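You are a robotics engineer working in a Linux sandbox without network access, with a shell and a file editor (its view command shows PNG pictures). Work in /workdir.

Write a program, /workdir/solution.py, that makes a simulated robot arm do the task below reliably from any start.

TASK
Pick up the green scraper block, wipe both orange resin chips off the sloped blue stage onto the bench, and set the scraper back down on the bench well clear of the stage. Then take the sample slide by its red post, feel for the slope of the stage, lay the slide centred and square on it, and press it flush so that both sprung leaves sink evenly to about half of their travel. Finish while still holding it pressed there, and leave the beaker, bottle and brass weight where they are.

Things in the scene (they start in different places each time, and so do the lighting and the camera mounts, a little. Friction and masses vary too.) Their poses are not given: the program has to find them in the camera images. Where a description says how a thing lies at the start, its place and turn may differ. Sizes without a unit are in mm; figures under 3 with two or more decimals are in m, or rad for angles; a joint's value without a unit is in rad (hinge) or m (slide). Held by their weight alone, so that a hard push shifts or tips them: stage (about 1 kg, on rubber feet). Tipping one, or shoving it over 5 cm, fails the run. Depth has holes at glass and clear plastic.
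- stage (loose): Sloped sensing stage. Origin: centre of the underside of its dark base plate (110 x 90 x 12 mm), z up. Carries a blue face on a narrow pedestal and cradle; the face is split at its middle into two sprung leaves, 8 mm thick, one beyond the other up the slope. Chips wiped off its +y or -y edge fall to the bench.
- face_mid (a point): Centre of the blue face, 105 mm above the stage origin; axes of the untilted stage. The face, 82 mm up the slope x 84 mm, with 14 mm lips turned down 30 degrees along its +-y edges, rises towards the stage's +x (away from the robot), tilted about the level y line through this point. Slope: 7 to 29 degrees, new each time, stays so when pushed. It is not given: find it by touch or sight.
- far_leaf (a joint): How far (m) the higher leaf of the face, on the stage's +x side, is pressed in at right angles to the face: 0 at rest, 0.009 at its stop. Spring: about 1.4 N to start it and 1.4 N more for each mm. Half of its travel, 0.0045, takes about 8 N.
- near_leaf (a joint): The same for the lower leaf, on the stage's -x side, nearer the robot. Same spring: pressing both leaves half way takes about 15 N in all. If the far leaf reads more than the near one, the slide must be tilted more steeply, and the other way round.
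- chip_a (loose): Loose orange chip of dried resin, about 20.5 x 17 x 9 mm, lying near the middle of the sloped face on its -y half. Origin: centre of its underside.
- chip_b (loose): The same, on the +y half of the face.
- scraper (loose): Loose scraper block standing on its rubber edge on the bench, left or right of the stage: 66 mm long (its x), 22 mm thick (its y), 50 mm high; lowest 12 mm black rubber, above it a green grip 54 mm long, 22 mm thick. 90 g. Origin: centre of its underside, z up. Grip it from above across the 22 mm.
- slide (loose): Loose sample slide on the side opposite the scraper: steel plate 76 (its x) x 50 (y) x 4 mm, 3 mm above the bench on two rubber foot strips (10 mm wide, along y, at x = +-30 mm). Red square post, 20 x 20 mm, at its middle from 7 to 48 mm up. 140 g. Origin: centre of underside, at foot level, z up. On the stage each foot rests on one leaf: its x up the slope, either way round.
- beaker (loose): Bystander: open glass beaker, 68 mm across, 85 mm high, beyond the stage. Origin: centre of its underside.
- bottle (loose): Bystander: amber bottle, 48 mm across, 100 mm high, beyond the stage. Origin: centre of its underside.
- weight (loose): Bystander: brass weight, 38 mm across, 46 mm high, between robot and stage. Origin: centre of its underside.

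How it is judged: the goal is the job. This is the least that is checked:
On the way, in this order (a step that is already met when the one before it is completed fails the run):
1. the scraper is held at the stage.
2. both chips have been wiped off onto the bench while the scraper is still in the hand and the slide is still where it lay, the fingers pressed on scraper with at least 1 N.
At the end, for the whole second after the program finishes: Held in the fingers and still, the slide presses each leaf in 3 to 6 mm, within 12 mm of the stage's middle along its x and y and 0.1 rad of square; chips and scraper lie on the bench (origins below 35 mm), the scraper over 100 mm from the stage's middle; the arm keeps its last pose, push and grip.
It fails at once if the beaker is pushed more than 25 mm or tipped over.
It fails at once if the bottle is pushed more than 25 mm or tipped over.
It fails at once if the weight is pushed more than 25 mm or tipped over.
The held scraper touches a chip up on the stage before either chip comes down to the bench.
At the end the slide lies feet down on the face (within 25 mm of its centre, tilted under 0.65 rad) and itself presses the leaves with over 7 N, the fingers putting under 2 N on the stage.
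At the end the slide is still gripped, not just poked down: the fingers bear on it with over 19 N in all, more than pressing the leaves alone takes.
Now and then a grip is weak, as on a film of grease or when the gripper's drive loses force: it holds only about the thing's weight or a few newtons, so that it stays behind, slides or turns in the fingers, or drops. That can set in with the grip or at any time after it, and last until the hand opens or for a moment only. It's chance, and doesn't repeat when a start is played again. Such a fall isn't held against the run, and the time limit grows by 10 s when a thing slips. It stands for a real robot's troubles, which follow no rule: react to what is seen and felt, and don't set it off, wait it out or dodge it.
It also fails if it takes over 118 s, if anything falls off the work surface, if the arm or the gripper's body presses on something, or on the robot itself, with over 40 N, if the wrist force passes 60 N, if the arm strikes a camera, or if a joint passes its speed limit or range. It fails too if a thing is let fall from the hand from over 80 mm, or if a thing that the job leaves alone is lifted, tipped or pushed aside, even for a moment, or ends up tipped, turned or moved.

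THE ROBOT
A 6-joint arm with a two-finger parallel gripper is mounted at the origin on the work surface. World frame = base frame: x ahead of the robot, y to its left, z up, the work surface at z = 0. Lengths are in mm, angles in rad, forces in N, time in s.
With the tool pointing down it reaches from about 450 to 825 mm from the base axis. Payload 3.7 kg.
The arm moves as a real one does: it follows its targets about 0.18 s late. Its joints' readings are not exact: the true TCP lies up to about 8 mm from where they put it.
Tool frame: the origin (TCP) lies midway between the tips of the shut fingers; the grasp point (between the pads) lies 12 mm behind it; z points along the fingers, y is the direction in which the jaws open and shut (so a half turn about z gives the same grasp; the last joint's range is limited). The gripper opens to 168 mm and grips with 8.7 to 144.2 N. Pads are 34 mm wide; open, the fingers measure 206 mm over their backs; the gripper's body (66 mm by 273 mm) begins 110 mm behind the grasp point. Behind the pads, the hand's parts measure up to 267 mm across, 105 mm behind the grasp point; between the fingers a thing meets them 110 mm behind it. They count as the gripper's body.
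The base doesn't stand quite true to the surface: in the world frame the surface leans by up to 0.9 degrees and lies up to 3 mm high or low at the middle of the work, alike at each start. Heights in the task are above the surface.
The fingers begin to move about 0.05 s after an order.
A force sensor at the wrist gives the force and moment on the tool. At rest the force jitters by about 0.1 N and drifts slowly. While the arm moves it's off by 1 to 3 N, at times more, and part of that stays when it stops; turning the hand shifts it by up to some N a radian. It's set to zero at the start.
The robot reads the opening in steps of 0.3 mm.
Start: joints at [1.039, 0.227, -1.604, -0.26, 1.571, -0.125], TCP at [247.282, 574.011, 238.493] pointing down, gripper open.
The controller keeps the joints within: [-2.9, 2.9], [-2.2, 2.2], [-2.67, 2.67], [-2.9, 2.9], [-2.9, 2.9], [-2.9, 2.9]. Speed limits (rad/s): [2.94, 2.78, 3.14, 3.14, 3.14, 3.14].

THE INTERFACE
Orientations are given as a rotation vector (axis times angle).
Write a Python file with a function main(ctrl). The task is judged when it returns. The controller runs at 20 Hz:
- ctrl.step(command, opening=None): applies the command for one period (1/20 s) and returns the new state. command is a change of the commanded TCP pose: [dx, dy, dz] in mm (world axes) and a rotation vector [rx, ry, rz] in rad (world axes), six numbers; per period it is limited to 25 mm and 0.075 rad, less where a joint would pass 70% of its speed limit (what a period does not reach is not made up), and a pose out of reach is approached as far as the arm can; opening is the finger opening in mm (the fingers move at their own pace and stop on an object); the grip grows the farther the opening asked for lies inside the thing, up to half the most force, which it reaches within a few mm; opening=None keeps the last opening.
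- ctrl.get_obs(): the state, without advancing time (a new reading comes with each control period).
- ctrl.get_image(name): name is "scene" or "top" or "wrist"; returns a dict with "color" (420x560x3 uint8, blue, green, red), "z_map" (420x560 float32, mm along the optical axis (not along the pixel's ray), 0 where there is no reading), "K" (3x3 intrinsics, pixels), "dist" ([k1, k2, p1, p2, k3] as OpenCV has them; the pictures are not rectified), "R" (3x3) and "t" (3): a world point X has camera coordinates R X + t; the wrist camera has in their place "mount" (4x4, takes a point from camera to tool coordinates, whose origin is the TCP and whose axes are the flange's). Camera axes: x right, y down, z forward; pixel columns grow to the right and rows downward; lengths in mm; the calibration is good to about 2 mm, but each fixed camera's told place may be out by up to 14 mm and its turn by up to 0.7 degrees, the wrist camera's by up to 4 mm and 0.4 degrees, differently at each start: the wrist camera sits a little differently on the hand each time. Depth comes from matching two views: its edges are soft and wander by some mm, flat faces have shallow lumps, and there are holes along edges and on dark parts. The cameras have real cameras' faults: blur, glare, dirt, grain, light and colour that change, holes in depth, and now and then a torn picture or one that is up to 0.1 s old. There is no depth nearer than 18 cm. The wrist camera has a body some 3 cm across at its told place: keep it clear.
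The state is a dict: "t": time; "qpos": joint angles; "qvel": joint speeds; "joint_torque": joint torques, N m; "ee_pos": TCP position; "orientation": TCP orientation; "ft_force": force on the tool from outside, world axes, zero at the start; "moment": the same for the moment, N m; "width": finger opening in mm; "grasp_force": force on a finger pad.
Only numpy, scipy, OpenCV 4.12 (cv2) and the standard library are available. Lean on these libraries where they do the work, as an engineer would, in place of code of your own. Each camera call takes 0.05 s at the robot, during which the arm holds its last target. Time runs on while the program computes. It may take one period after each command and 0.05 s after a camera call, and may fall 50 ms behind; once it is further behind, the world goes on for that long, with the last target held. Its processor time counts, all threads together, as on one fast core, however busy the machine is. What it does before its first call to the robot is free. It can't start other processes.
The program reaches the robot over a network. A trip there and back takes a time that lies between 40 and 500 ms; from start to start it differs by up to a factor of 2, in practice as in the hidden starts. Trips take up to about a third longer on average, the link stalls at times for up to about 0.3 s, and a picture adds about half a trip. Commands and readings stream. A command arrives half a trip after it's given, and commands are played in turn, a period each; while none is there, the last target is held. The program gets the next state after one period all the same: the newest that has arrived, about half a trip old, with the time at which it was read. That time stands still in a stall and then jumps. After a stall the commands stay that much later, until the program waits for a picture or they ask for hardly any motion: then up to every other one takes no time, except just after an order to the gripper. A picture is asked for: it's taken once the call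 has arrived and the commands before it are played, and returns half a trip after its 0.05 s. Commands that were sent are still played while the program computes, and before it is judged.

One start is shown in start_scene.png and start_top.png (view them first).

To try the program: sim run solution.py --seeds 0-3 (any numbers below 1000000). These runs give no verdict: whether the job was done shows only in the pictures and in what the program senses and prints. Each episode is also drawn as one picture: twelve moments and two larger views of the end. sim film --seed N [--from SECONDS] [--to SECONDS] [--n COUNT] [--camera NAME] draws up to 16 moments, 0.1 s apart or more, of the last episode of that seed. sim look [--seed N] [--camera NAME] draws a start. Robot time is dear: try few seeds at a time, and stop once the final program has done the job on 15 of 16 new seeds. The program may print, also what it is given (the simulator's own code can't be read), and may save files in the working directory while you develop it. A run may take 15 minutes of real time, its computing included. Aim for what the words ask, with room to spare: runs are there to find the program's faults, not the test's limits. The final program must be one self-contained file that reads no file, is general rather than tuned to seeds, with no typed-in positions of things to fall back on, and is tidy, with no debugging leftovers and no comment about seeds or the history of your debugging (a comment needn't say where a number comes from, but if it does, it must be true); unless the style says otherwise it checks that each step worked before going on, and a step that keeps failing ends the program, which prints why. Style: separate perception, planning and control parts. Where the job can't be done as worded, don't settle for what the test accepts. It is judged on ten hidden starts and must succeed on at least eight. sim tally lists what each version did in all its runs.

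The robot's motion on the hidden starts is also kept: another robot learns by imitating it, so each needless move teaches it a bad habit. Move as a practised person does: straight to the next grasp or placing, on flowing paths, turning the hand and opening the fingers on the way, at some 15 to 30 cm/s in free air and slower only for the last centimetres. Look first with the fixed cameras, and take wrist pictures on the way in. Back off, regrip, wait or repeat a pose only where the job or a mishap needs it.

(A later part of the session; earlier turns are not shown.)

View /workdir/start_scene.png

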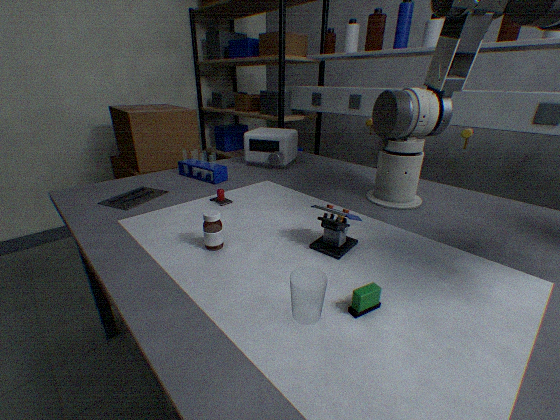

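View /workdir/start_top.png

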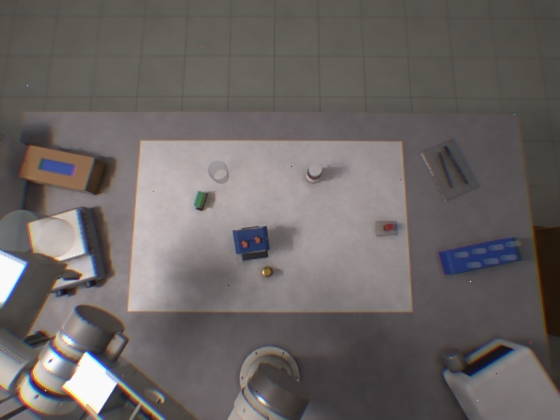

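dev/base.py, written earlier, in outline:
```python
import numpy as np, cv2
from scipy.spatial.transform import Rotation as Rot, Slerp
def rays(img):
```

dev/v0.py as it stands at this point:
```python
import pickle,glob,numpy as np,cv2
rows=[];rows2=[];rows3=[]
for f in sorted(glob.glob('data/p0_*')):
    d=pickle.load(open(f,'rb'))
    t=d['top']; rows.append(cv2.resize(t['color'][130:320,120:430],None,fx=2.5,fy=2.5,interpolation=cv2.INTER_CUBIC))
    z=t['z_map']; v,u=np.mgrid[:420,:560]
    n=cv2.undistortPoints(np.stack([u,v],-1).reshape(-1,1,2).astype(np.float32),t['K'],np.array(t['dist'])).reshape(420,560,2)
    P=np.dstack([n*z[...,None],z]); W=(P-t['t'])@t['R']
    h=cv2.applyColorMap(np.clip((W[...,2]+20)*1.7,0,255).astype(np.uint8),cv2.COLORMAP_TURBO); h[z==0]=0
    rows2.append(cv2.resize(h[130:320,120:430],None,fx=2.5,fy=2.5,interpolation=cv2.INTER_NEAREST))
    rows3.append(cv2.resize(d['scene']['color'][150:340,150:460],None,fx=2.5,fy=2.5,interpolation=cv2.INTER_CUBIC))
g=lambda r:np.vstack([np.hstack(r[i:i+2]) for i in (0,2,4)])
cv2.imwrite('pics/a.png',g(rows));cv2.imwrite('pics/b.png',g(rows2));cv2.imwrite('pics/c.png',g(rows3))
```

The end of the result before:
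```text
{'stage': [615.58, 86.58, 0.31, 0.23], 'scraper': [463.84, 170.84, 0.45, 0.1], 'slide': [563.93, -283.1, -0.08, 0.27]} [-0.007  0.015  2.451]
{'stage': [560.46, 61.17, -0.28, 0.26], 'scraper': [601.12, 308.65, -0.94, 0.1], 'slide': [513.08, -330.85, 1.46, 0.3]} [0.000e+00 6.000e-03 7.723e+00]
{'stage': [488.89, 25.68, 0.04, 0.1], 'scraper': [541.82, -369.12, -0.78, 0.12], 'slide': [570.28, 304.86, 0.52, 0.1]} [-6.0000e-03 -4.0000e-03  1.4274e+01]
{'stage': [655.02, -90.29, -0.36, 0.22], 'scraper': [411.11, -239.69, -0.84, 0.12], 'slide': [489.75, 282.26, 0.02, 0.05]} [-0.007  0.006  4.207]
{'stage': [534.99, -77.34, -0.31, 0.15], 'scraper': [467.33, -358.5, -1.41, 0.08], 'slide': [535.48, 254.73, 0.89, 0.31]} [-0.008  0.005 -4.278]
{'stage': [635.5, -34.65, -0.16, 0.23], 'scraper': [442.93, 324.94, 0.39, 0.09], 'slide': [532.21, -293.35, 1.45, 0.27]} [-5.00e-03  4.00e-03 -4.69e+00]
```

```bash
cd /workdir; (sed '/^if __name__/,$d' dev/base.py; cat <<'E'
import pickle,time
def tool(yaw,tilt=0): return Rot.from_euler('ZY',[yaw,-tilt])*Rot.from_rotvec([np.pi,0,0])
def main(ctrl):
    log=[];ims=[]
    o=ctrl.get_obs(); S={'p':o['ee_pos'].copy(),'R':Rot.from_rotvec(o['orientation'])}
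    def step(p,R,op=None):
        o=ctrl.step(np.r_[p-S['p'],(R*S['R'].inv()).as_rotvec()],op); S['p']=p;S['R']=R; log.append(dict(o,cp=p,cR=R.as_rotvec()))
    def go(p,R,op=None):
        p=np.array(p,float); a=S['p'];sl=Slerp([0,1],Rot.concatenate([S['R'],R]))
        cy=lambda p:np.array([np.hypot(*p[:2]),np.arctan2(p[1],p[0]),p[2]])
        A,B=cy(a),cy(p); n=int(20*max(.6,np.linalg.norm(p-a)/250,(R*S['R'].inv()).magnitude()/.7))
        for i in range(1,n+1):
            s=i/n;s=s*s*(3-2*s); r,t,z=A+(B-A)*s
            step(np.array([r*np.cos(t),r*np.sin(t),z]),sl(s),op)
    def pic(tag):
        for i in range(5): step(S['p'],S['R'])
        o0=ctrl.get_obs(); im=ctrl.get_image('wrist'); ims.append((tag,im,ctrl.get_obs(),o0,S['p'],S['R'].as_rotvec()))
    top=ctrl.get_image('top'); sc=ctrl.get_image('scene'); c,_=coarse(top); print(c)
    order=sorted(c,key=lambda k:-c[k][1])
    for k in order:
        x,y,yaw,_=c[k]
        if k=='stage':
            go([x-30,y,215],tool(yaw),70); pic('stage0')
            go([x-30,y,190],tool(yaw,.35)); pic('stage1')
        else:
            go([x,y,170],tool(yaw),70); go([x,y,110],tool(yaw)); pic(k); go([x,y,190],tool(yaw))
    pickle.dump(dict(top=top,scene=sc,log=log,ims=ims,c=c),open('/workdir/data/p1_%d.pkl'%int(time.time()*1000),'wb'))
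E
) > dev/probe1.py; sim run dev/probe1.py --seeds 6-9; cat > dev/v1.py <<'E'
import pickle,glob,numpy as np,cv2
from scipy.spatial.transform import Rotation as Rot
from base import *
R1=[];R2=[]
for f in sorted(glob.glob('data/p1_*')):
    d=pickle.load(open(f,'rb'));a=[];b=[]
    for tag,im,o,o0,p,R in sorted(d['ims'],key=lambda x:x[0]):
        print(tag,round(o0['t'],2),round(o['t'],2),(o['ee_pos']-p).round(2),(o0['ee_pos']-p).round(2),o['ft_force'].round(2),o['moment'].round(3),o['qpos'].round(2))
        M=np.array(im['mount']);z=im['z_map'];P=(rays(im)*z[...,None])@M[:3,:3].T+M[:3,3]
        W=P@Rot.from_rotvec(o['orientation']).as_matrix().T+o['ee_pos']
        h=cv2.applyColorMap(np.clip((W[...,2]+15)*1.7,0,255).astype(np.uint8),cv2.COLORMAP_TURBO); h[z==0]=0
        a.append(im['color'][40:360,80:480]);b.append(h[40:360,80:480])
    R1.append(np.hstack(a));R2.append(np.hstack(b))
cv2.imwrite('pics/a.png',np.vstack(R1));cv2.imwrite('pics/b.png',np.vstack(R2))
E
python3 dev/v1.py
```

View /workdir/pics/a.png

View /workdir/pics/b.png

```text
seed 6: ran (14.97 s)
  peaks (forces smoothed over 0.04 s; joint_speed as a share of its limit): {'wrist_N': 2.67, 'joint_speed': 0.54}
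  printed:
    {'stage': (478.29754638671875, 47.531394958496094, np.float64(-0.06874537564070592), np.float32(0.21874523)), 'scraper': (605.7870483398438, 213.91796875, np.float64(-0.8091614832251981), np.float32(0.15658864)), 'slide': (599.2667236328125, -236.2305908203125, np.float64(-0.012812201688262206), np.float32(0.28145415))}
seed 7: ran (14.53 s)
  peaks (forces smoothed over 0.04 s; joint_speed as a share of its limit): {'wrist_N': 2.78, 'joint_speed': 0.55}
  printed:
    {'stage': (551.975341796875, 121.28073120117188, np.float64(-0.18516266637437523), np.float32(0.21637721)), 'scraper': (410.365234375, 265.54266357421875, np.float64(-0.7610002122819326), np.float32(0.15447782)), 'slide': (524.9161987304688, -406.9628601074219, np.float64(-0.7072007629948605), np.float32(0.30885762))}
seed 8: ran (12.86 s)
  peaks (forces smoothed over 0.04 s; joint_speed as a share of its limit): {'wrist_N': 3.55, 'joint_speed': 0.46}
  printed:
    {'stage': (517.5281372070312, -12.166885375976562, np.float64(0.2224924450453681), np.float32(0.21241778)), 'scraper': (578.9762573242188, -409.9469299316406, np.float64(-0.4387326200890708), np.float32(0.15013666)), 'slide': (485.0366516113281, 322.2661437988281, np.float64(0.6963773434296421), np.float32(0.3414064))}
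seed 9: ran (13.81 s)
  peaks (forces smoothed over 0.04 s; joint_speed as a share of its limit): {'wrist_N': 2.46, 'joint_speed': 0.56}
  printed:
    {'stage': (613.72509765625, 50.76563262939453, np.float64(0.18791597546735364), np.float32(0.2275148)), 'scraper': (369.9212646484375, -383.6529541015625, np.float64(-0.4317030732337522), np.float32(0.14087941)), 'slide': (633.7946166992188, 340.0916442871094, np.float64(1.5185814583564214), np.float32(0.21746393))}
seed 6 drawn, picture: /workdir/pics/film_10_6.png
seed 7 drawn, picture: /workdir/pics/film_10_7.png
seed 8 drawn, picture: /workdir/pics/film_10_8.png
seed 9 drawn, picture: /workdir/pics/film_10_9.png
4 run
scraper 10.1 10.53 [0.5  0.01 1.17] [ 0.2   0.42 21.25] [ 0.14  1.01 -0.02] [ 0.042 -0.021 -0.011] [-0.73  0.61 -1.48 -0.52  1.57 -0.29]
slide 3.12 3.73 [0.4  0.44 1.06] [ 0.76  1.25 46.22] [ 0.42  0.54 -0.08] [ 0.017 -0.002 -0.009] [ 0.45  0.29 -1.97 -0.69  1.57 -0.24]
stage0 5.83 6.31 [ 0.15  1.23 -0.52] [10.79 32.7  -2.28] [ 0.15  0.46 -0.32] [ 0.046 -0.006 -0.004] [-0.18 -0.16 -2.08 -0.35  1.57 -0.41]
stage1 7.12 7.64 [ 0.36 -0.    0.85] [1.450e+00 1.000e-02 1.031e+01] [-0.17  0.88  0.23] [-0.162  0.91  -0.009] [-0.3  -0.26 -2.56 -1.04  1.74 -0.49]
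scraper 11.13 11.57 [0.5  0.01 0.82] [ 1.07  0.89 18.66] [-0.4  -0.8  -0.29] [ 0.036 -0.03   0.009] [-0.95  0.16 -2.14 -0.73  1.57 -0.52]
slide 3.41 3.86 [0.28 0.52 0.88] [-0.32  0.8  19.53] [ 0.09 -0.56 -0.41] [ 0.028  0.002 -0.   ] [ 0.38  0.63 -1.43 -0.5   1.57 -1.13]
stage0 6.58 7.07 [-0.01  0.79 -0.41] [ 5.47 11.81 -0.76] [-0.5  -0.49 -0.45] [ 0.032 -0.009  0.011] [-0.05  0.14 -1.79 -0.35  1.57 -0.23]
stage1 7.89 8.38 [ 0.5  -0.09  1.32] [ 2.31 -0.21  9.71] [-0.58 -0.42 -0.13] [-0.152  0.905  0.014] [-0.1   0.09 -2.28 -1.14  1.67 -0.27]
scraper 4.52 5.12 [0.44 0.42 0.99] [ 0.89  1.08 41.66] [-0.28 -0.43  0.52] [ 0.005  0.007 -0.007] [ 0.41  0.04 -2.28 -0.74  1.57  1.18]
slide 11.67 12.32 [0.16 0.12 0.3 ] [ 1.18  0.74 34.39] [ 0.05 -0.58  0.09] [ 0.025 -0.025 -0.011] [-0.78  0.49 -1.67 -0.59  1.57 -0.07]
stage0 6.78 7.36 [-0.25  0.19 -0.1 ] [-32.46  53.67  -8.78] [0.07 0.08 0.08] [0.032 0.001 0.   ] [ 0.08 -0.01 -1.95 -0.36  1.57  0.27]
stage1 8.13 8.72 [0.61 0.34 0.83] [ 3.13  0.18 14.87] [-0.2  -0.51 -0.02] [ 0.177  0.917 -0.01 ] [ 0.15 -0.03 -2.41 -1.13  1.46  0.31]
scraper 4.97 5.71 [0.27 0.24 0.56] [ 0.21  1.06 46.56] [-0.17 -0.78  0.21] [-0.008  0.022  0.026] [ 0.22  0.44 -1.75 -0.62  1.57  1.03]
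slide 11.93 12.59 [0.64 0.25 1.34] [ 0.96  0.41 50.56] [ 0.34 -0.69  0.79] [ 0.007 -0.009  0.015] [-0.5   0.44 -1.74 -0.62  1.57 -0.48]
stage0 7.62 8.32 [ 0.12  0.31 -0.55] [52.61 41.18 -6.32] [-0.02 -0.49  0.21] [ 0.018 -0.002  0.012] [-0.07 -0.29 -2.18 -0.32  1.57  0.  ]
stage1 9.19 9.81 [0.41 0.05 0.9 ] [ 1.78 -0.05 16.92] [ 0.13 -0.35  0.65] [0.072 0.93  0.009] [-0.07 -0.38 -2.67 -1.07  1.57  0.  ]
```

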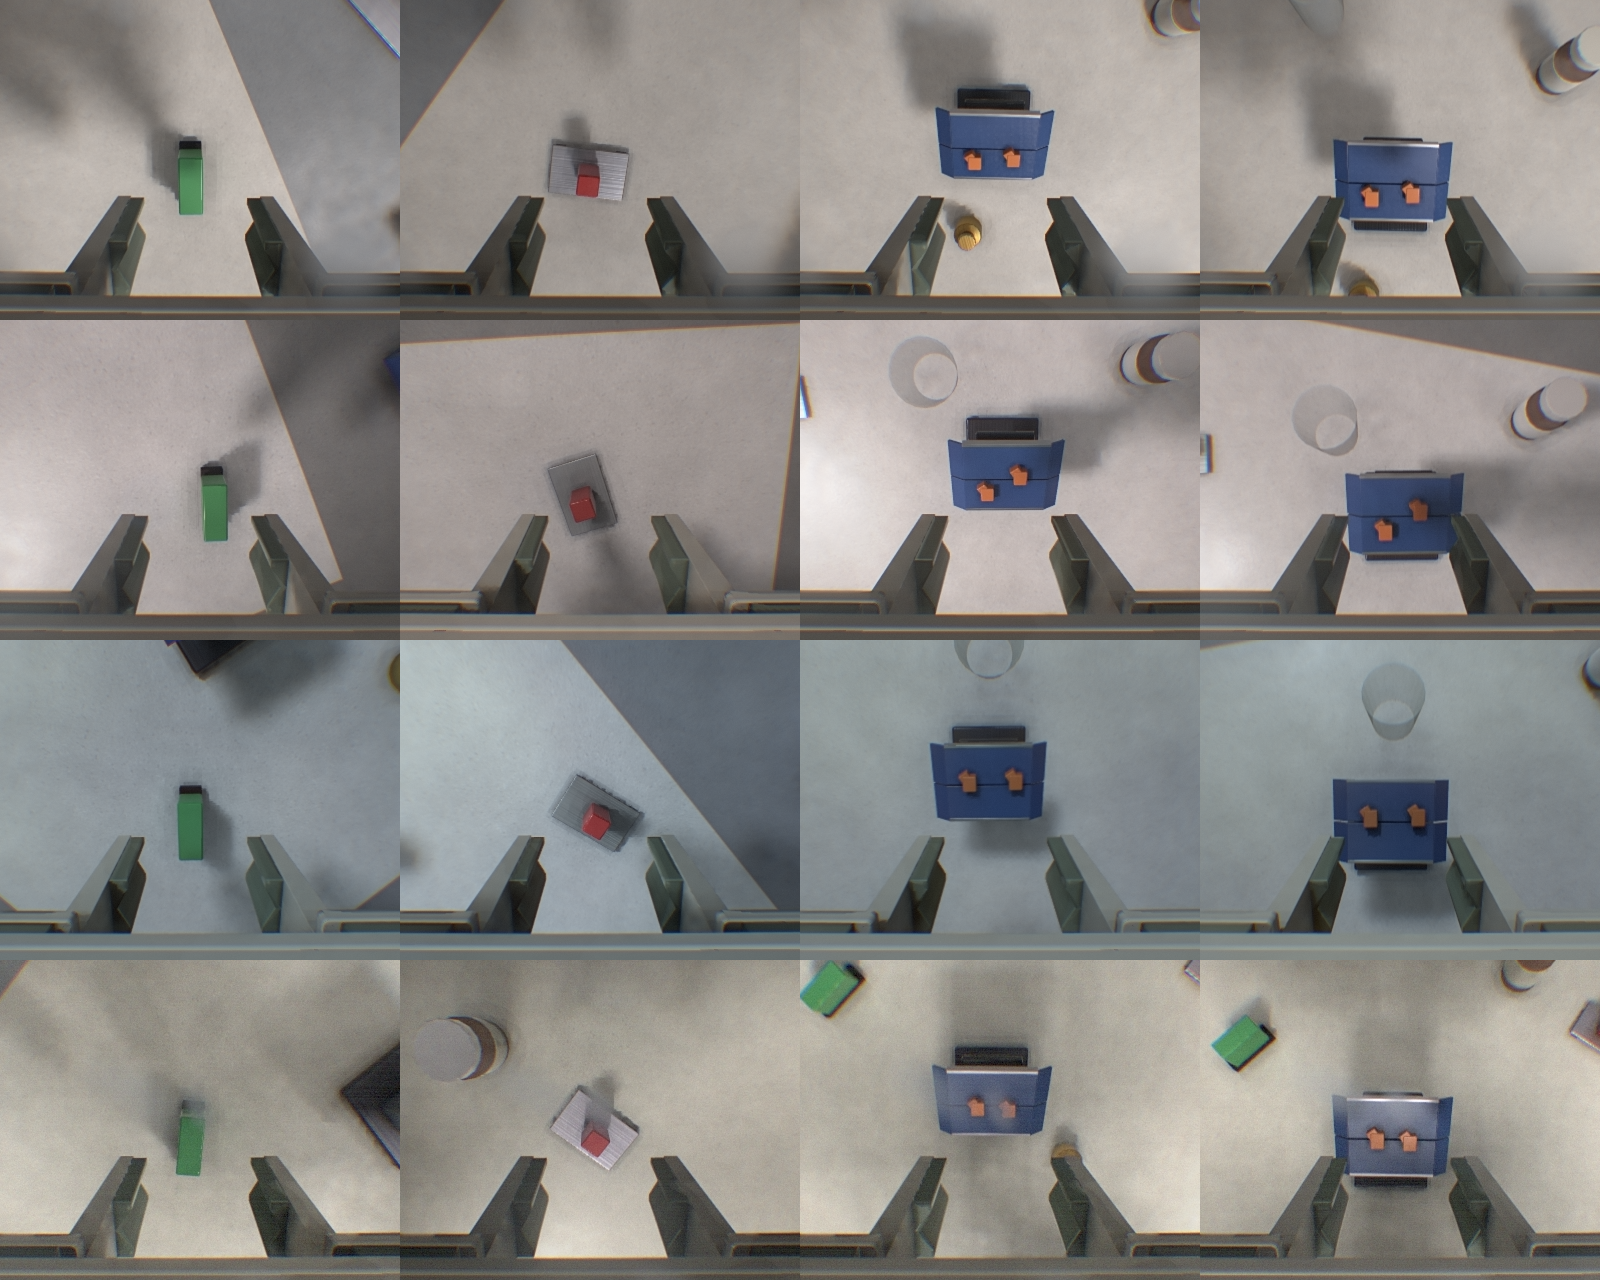

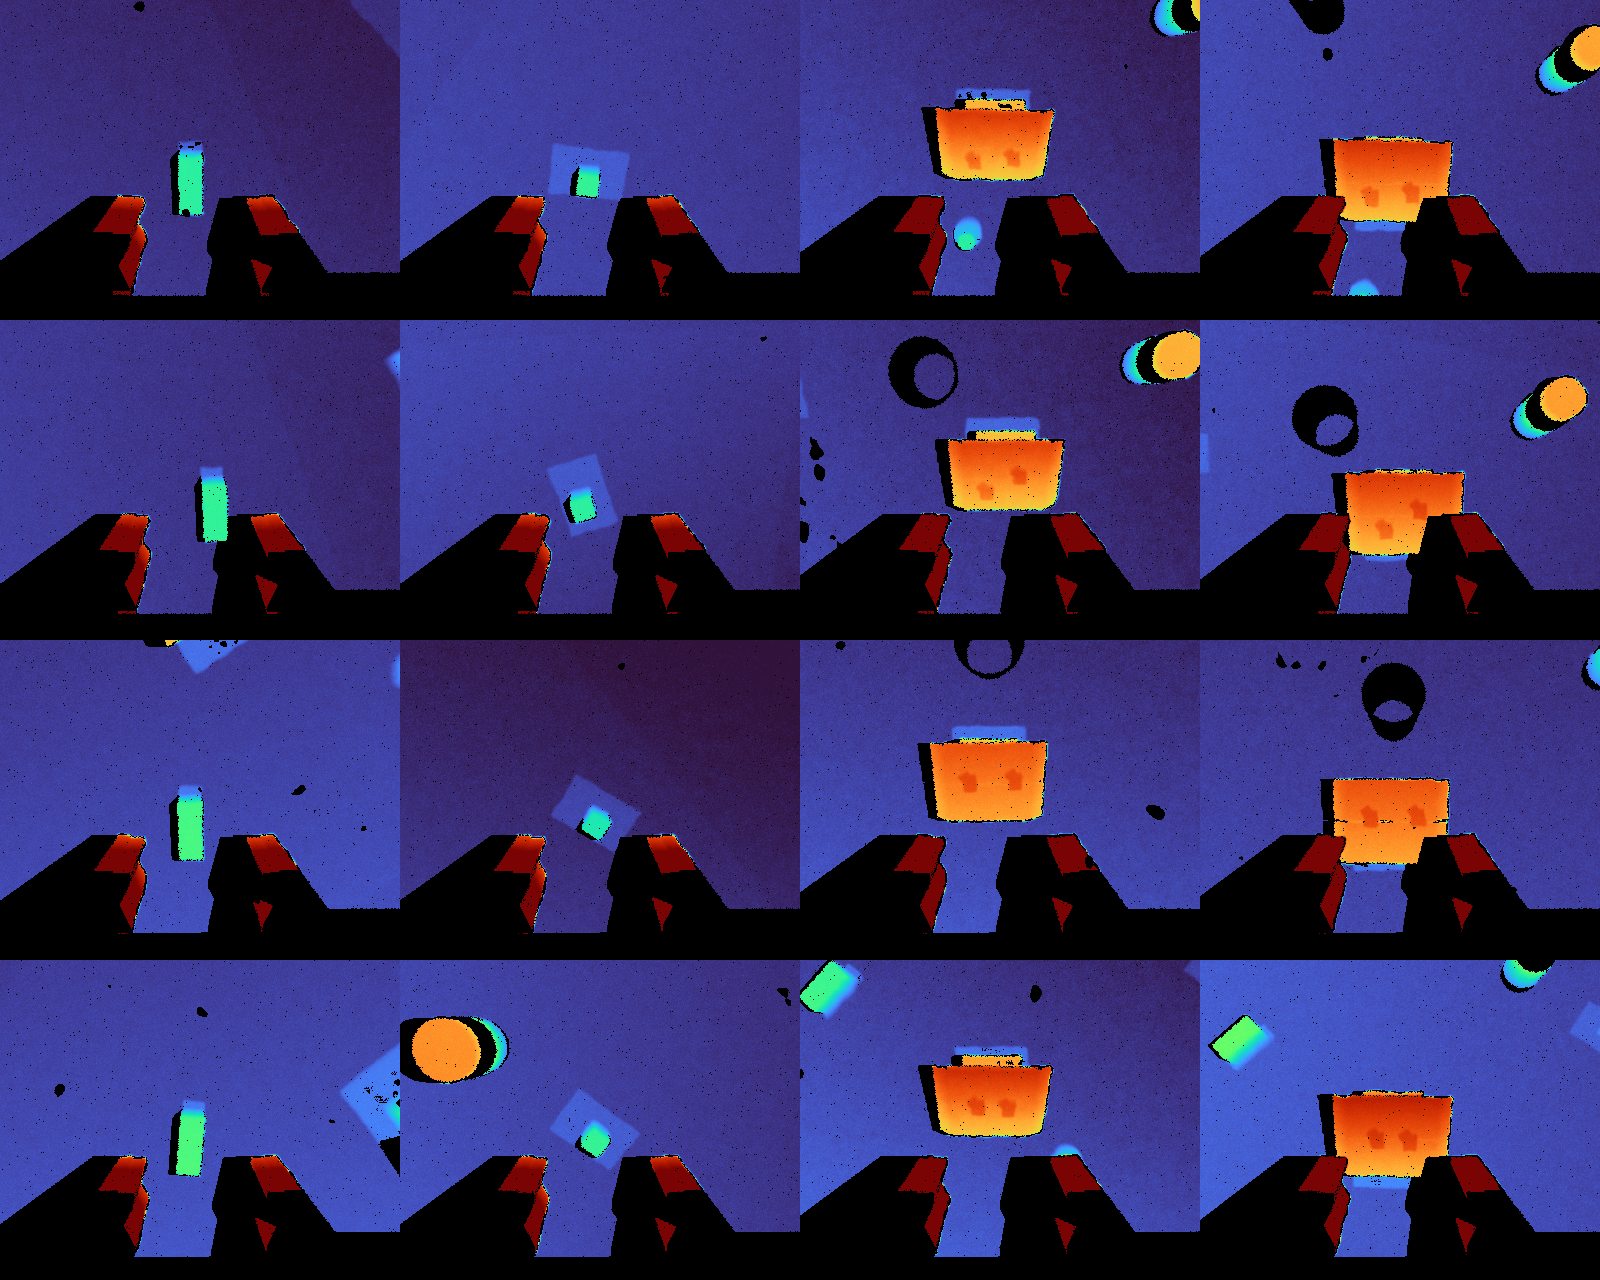

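```bash
cd /workdir; cat > dev/kin.py <<'E'
import pickle,glob,numpy as np
from scipy.spatial.transform import Rotation as Rot
from scipy.optimize import least_squares
L=[o for f in sorted(glob.glob('data/p1_*')) for o in pickle.load(open(f,'rb'))['log']]
q=np.array([o['qpos'] for o in L]);p=np.array([o['ee_pos'] for o in L]);R=Rot.from_rotvec([o['orientation'] for o in L]).as_matrix()
c,s=np.cos(q[:,0]),np.sin(q[:,0])
er=np.c_[c,s,0*c];et=np.c_[-s,c,0*c];ez=np.array([0,0,1.])+0*er
d=lambda a:er*np.sin(a)[:,None]+ez*np.cos(a)[:,None]
a1=q[:,1];a2=a1-q[:,2];a3=a2+q[:,3]
cols=[ez,er,et,d(a1),d(a1+np.pi/2),d(a2),d(a2+np.pi/2),d(a3),d(a3+np.pi/2),R[:,:,2]]
A=np.stack([x.ravel() for x in cols],1);x,res,rk,sv=np.linalg.lstsq(A,p.ravel(),rcond=None)
print(x.round(2),np.abs(A@x-p.ravel()).max(),sv.round(2))
print(np.abs((d(a3)*R[:,:,2]).sum(1)).max(), np.abs((et*R[:,:,2]).sum(1)-np.cos(q[:,4])).max(),np.abs((et*R[:,:,2]).sum(1)+np.cos(q[:,4])).max())
d0=pickle.load(open(sorted(glob.glob('data/p1_*'))[0],'rb'))['log']
for o in d0[:110:2]: print(round(o['t'],2),o['cp'].round(0),o['ee_pos'].round(1),o['ft_force'].round(2),o['moment'].round(3),o['width'])
E
python3 dev/kin.py
```

```text
[309.58   0.    78.   334.6   -0.   325.74   0.   230.16  -0.   313.39] 8.810729923425242e-13 [60.03 53.64 27.07  6.41  6.34  4.24  3.64  1.21  1.06  0.73]
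7.551468131361538e-16 0.34094094571666733 1.2286450069148858e-15
0.91 [248. 573. 238.] [247.2 573.9 238.4] [ 0.19 -0.12 -0.09] [-0.005  0.001  0.002] 167.929
1.04 [257. 568. 236.] [247.2 573.9 238.4] [ 0.03 -0.09 -0.09] [0.003 0.003 0.003] 167.929
1.12 [273. 558. 233.] [247.2 573.9 238.4] [ 0.12 -0.18  0.08] [-0.002  0.001 -0.001] 167.929
1.22 [295. 543. 228.] [247.2 573.9 238.4] [ 0.03 -0.05  0.05] [-0.002  0.001  0.001] 167.929
1.34 [320. 525. 222.] [247.4 573.8 238.4] [-0.44  0.39 -0.27] [0.021 0.117 0.004] 159.64000000000001
1.43 [347. 502. 215.] [251.  572.5 238.4] [-2.2   1.51  0.62] [0.141 0.191 0.007] 146.13199999999998
1.52 [374. 477. 208.] [260.  566.9 236.2] [-1.59  1.84  0.54] [0.135 0.213 0.005] 132.01
1.62 [399. 450. 201.] [274.9 557.2 232.5] [-1.15  1.46 -0.  ] [ 0.109  0.152 -0.001] 117.58099999999999
1.75 [423. 421. 193.] [304.1 537.1 225.9] [-0.09  1.65 -0.48] [ 0.114  0.084 -0.007] 96.705
1.84 [443. 394. 187.] [327.4 519.2 220.4] [-1.33  1.27  0.17] [ 0.103  0.041 -0.002] 82.58299999999998
1.93 [459. 369. 181.] [351.8 498.3 214.3] [ 0.24  1.58 -0.38] [ 0.085  0.003 -0.005] 72.145
2.03 [472. 348. 176.] [378.1 473.  207.2] [ 0.68  0.29 -1.13] [-0.033 -0.118 -0.007] 70.303
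2.13 [480. 332. 172.] [401.4 448.  200.7] [-0.03  1.1  -0.11] [ 0.051 -0.015 -0.007] 69.99600000000001
2.2 [484. 323. 170.] [416.  430.7 196.3] [0.7  0.51 0.35] [ 0.053 -0.033 -0.002] 69.99600000000001
2.2 [485. 322. 169.] [416.  430.7 196.3] [0.7  0.51 0.35] [ 0.053 -0.033 -0.002] 69.99600000000001
2.44 [485. 322. 161.] [460.2 368.  181.1] [ 1.69  0.13 -0.41] [-0.098 -0.1   -0.017] 69.99600000000001
2.54 [485. 322. 147.] [471.6 348.3 176.5] [ 2.1  -2.74 -1.08] [-0.358 -0.218 -0.023] 69.99600000000001
2.61 [485. 322. 133.] [475.3 341.6 175.1] [ 1.39 -2.7  -1.02] [-0.284 -0.164 -0.014] 69.99600000000001
2.73 [485. 322. 119.] [478.3 336.5 173.7] [-1.41  1.62  0.15] [0.139 0.066 0.001] 69.99600000000001
2.8 [485. 322. 111.] [480.4 331.9 172.3] [ 0.64 -0.05 -0.02] [ 0.018  0.015 -0.005] 69.99600000000001
2.95 [485. 322. 110.] [484.8 324.3 170. ] [ 0.52 -0.7   0.7 ] [-0.085 -0.034 -0.01 ] 69.99600000000001
3.0 [485. 322. 110.] [485.6 323.8 168.3] [ 0.13 -0.67  1.42] [-0.036 -0.036 -0.007] 69.99600000000001
3.12 [485. 322. 110.] [485.8 323.5 156.2] [-0.47 -0.27  0.95] [ 0.004  0.023 -0.013] 69.99600000000001
3.82 [485. 322. 116.] [485.4 322.6 111. ] [ 0.3   0.54 -0.17] [ 0.012  0.011 -0.013] 69.99600000000001
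3.92 [485. 322. 131.] [485.4 322.6 110.9] [ 0.24  0.85 -0.29] [ 0.017 -0.001 -0.015] 69.99600000000001
3.99 [485. 322. 150.] [485.4 322.6 110.9] [ 0.26  0.8  -0.09] [ 0.018  0.003 -0.007] 69.99600000000001
4.13 [485. 322. 169.] [484.9 322.3 110.7] [ 0.32  0.82 -1.01] [ 0.042 -0.039 -0.012] 69.99600000000001
4.22 [485. 322. 184.] [483.2 321.5 112.6] [-0.83  0.64 -3.19] [ 0.004  0.044 -0.019] 69.99600000000001
4.33 [485. 322. 190.] [483.7 321.7 125.5] [ 0.37  0.36 -1.06] [ 0.028 -0.012 -0.001] 69.99600000000001
4.39 [487. 316. 190.] [484.4 322.  136.4] [-0.23  1.35 -0.33] [ 0.022 -0.01  -0.011] 69.99600000000001
4.53 [492. 300. 192.] [485.3 322.4 161.3] [-0.42  0.91  0.58] [ 0.016  0.013 -0.006] 69.99600000000001
4.61 [499. 275. 193.] [485.7 322.6 173.4] [-0.25  0.51  1.91] [ 0.013 -0.001 -0.007] 69.99600000000001
4.73 [506. 243. 196.] [486.2 322.7 187. ] [0.1  1.22 1.42] [ 0.095  0.016 -0.009] 69.99600000000001
4.78 [511. 207. 198.] [486.2 321.7 188.9] [-0.36  2.28  1.  ] [ 0.188  0.05  -0.004] 69.99600000000001
4.86 [514. 168. 201.] [487.1 317.1 189.6] [-0.26  3.01  0.95] [0.278 0.088 0.001] 69.99600000000001
5.02 [514. 129. 204.] [494.4 290.5 190.9] [-0.67  1.3  -0.41] [0.231 0.036 0.001] 69.99600000000001
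5.12 [511.  91. 207.] [501.8 261.1 193.3] [-0.7   2.04 -0.19] [ 0.188 -0.013 -0.006] 69.99600000000001
5.22 [506.  57. 209.] [507.5 230.9 195.8] [0.92 1.3  0.06] [ 0.136 -0.044 -0.006] 69.99600000000001
5.33 [500.  29. 212.] [512.5 190.9 198.9] [-0.5   1.58 -0.2 ] [ 0.073 -0.077 -0.006] 69.99600000000001
5.42 [494.   7. 213.] [514.3 152.1 201.9] [ 0.65 -0.56 -0.04] [ 0.02  -0.079 -0.018] 69.99600000000001
5.53 [489.  -7. 215.] [513.3 113.8 204.9] [ 0.69 -0.94 -1.02] [-0.04  -0.078 -0.01 ] 69.99600000000001
5.62 [488. -12. 215.] [510.   80.8 207.6] [ 0.32 -1.22  0.03] [-0.09  -0.059 -0.011] 69.99600000000001
5.72 [488. -12. 215.] [504.8  48.8 210.3] [-0.19 -0.65 -0.9 ] [-0.131 -0.022 -0.012] 69.99600000000001
5.8 [488. -12. 215.] [499.8  26.4 212.2] [ 0.29  0.69 -0.01] [-0.156  0.012 -0.021] 69.99600000000001
6.35 [488. -12. 215.] [487.6 -10.9 214.5] [ 0.28  0.67 -0.21] [ 0.031 -0.007 -0.009] 69.99600000000001
6.47 [488. -12. 211.] [487.7 -11.  214.8] [0.19 0.62 0.1 ] [ 0.037 -0.003 -0.004] 69.99600000000001
6.56 [488. -12. 206.] [487.7 -11.3 215. ] [ 0.23  0.42 -0.27] [ 0.032 -0.006 -0.005] 69.99600000000001
6.67 [488. -12. 199.] [487.5 -11.6 214.9] [ 0.26  0.54 -0.13] [ 0.067 -0.005 -0.002] 69.99600000000001
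6.74 [488. -12. 194.] [487.9 -11.9 214.2] [1.4  0.86 0.71] [ 0.037 -0.087 -0.012] 69.99600000000001
6.83 [488. -12. 190.] [488.5 -11.7 211.7] [0.89 0.71 0.35] [ 0.046 -0.055 -0.008] 69.99600000000001
6.96 [488. -12. 190.] [488.4 -11.9 208. ] [0.72 0.96 1.36] [-0.001  0.145 -0.005] 69.99600000000001
7.07 [488. -12. 190.] [489.4 -11.9 203.3] [ 0.87  0.89 -0.28] [-0.05   0.393 -0.007] 69.99600000000001
7.12 [488. -12. 190.] [489.  -12.2 200.3] [-0.54  1.46 -0.18] [-0.093  0.597 -0.006] 69.99600000000001
7.74 [490. -15. 190.] [487.8 -12.  190.7] [-0.17  0.83  0.37] [-0.169  0.924 -0.011] 69.99600000000001
7.84 [497. -25. 189.] [487.8 -11.9 190.4] [-0.35  0.89  0.19] [-0.169  0.913 -0.003] 69.99600000000001
```

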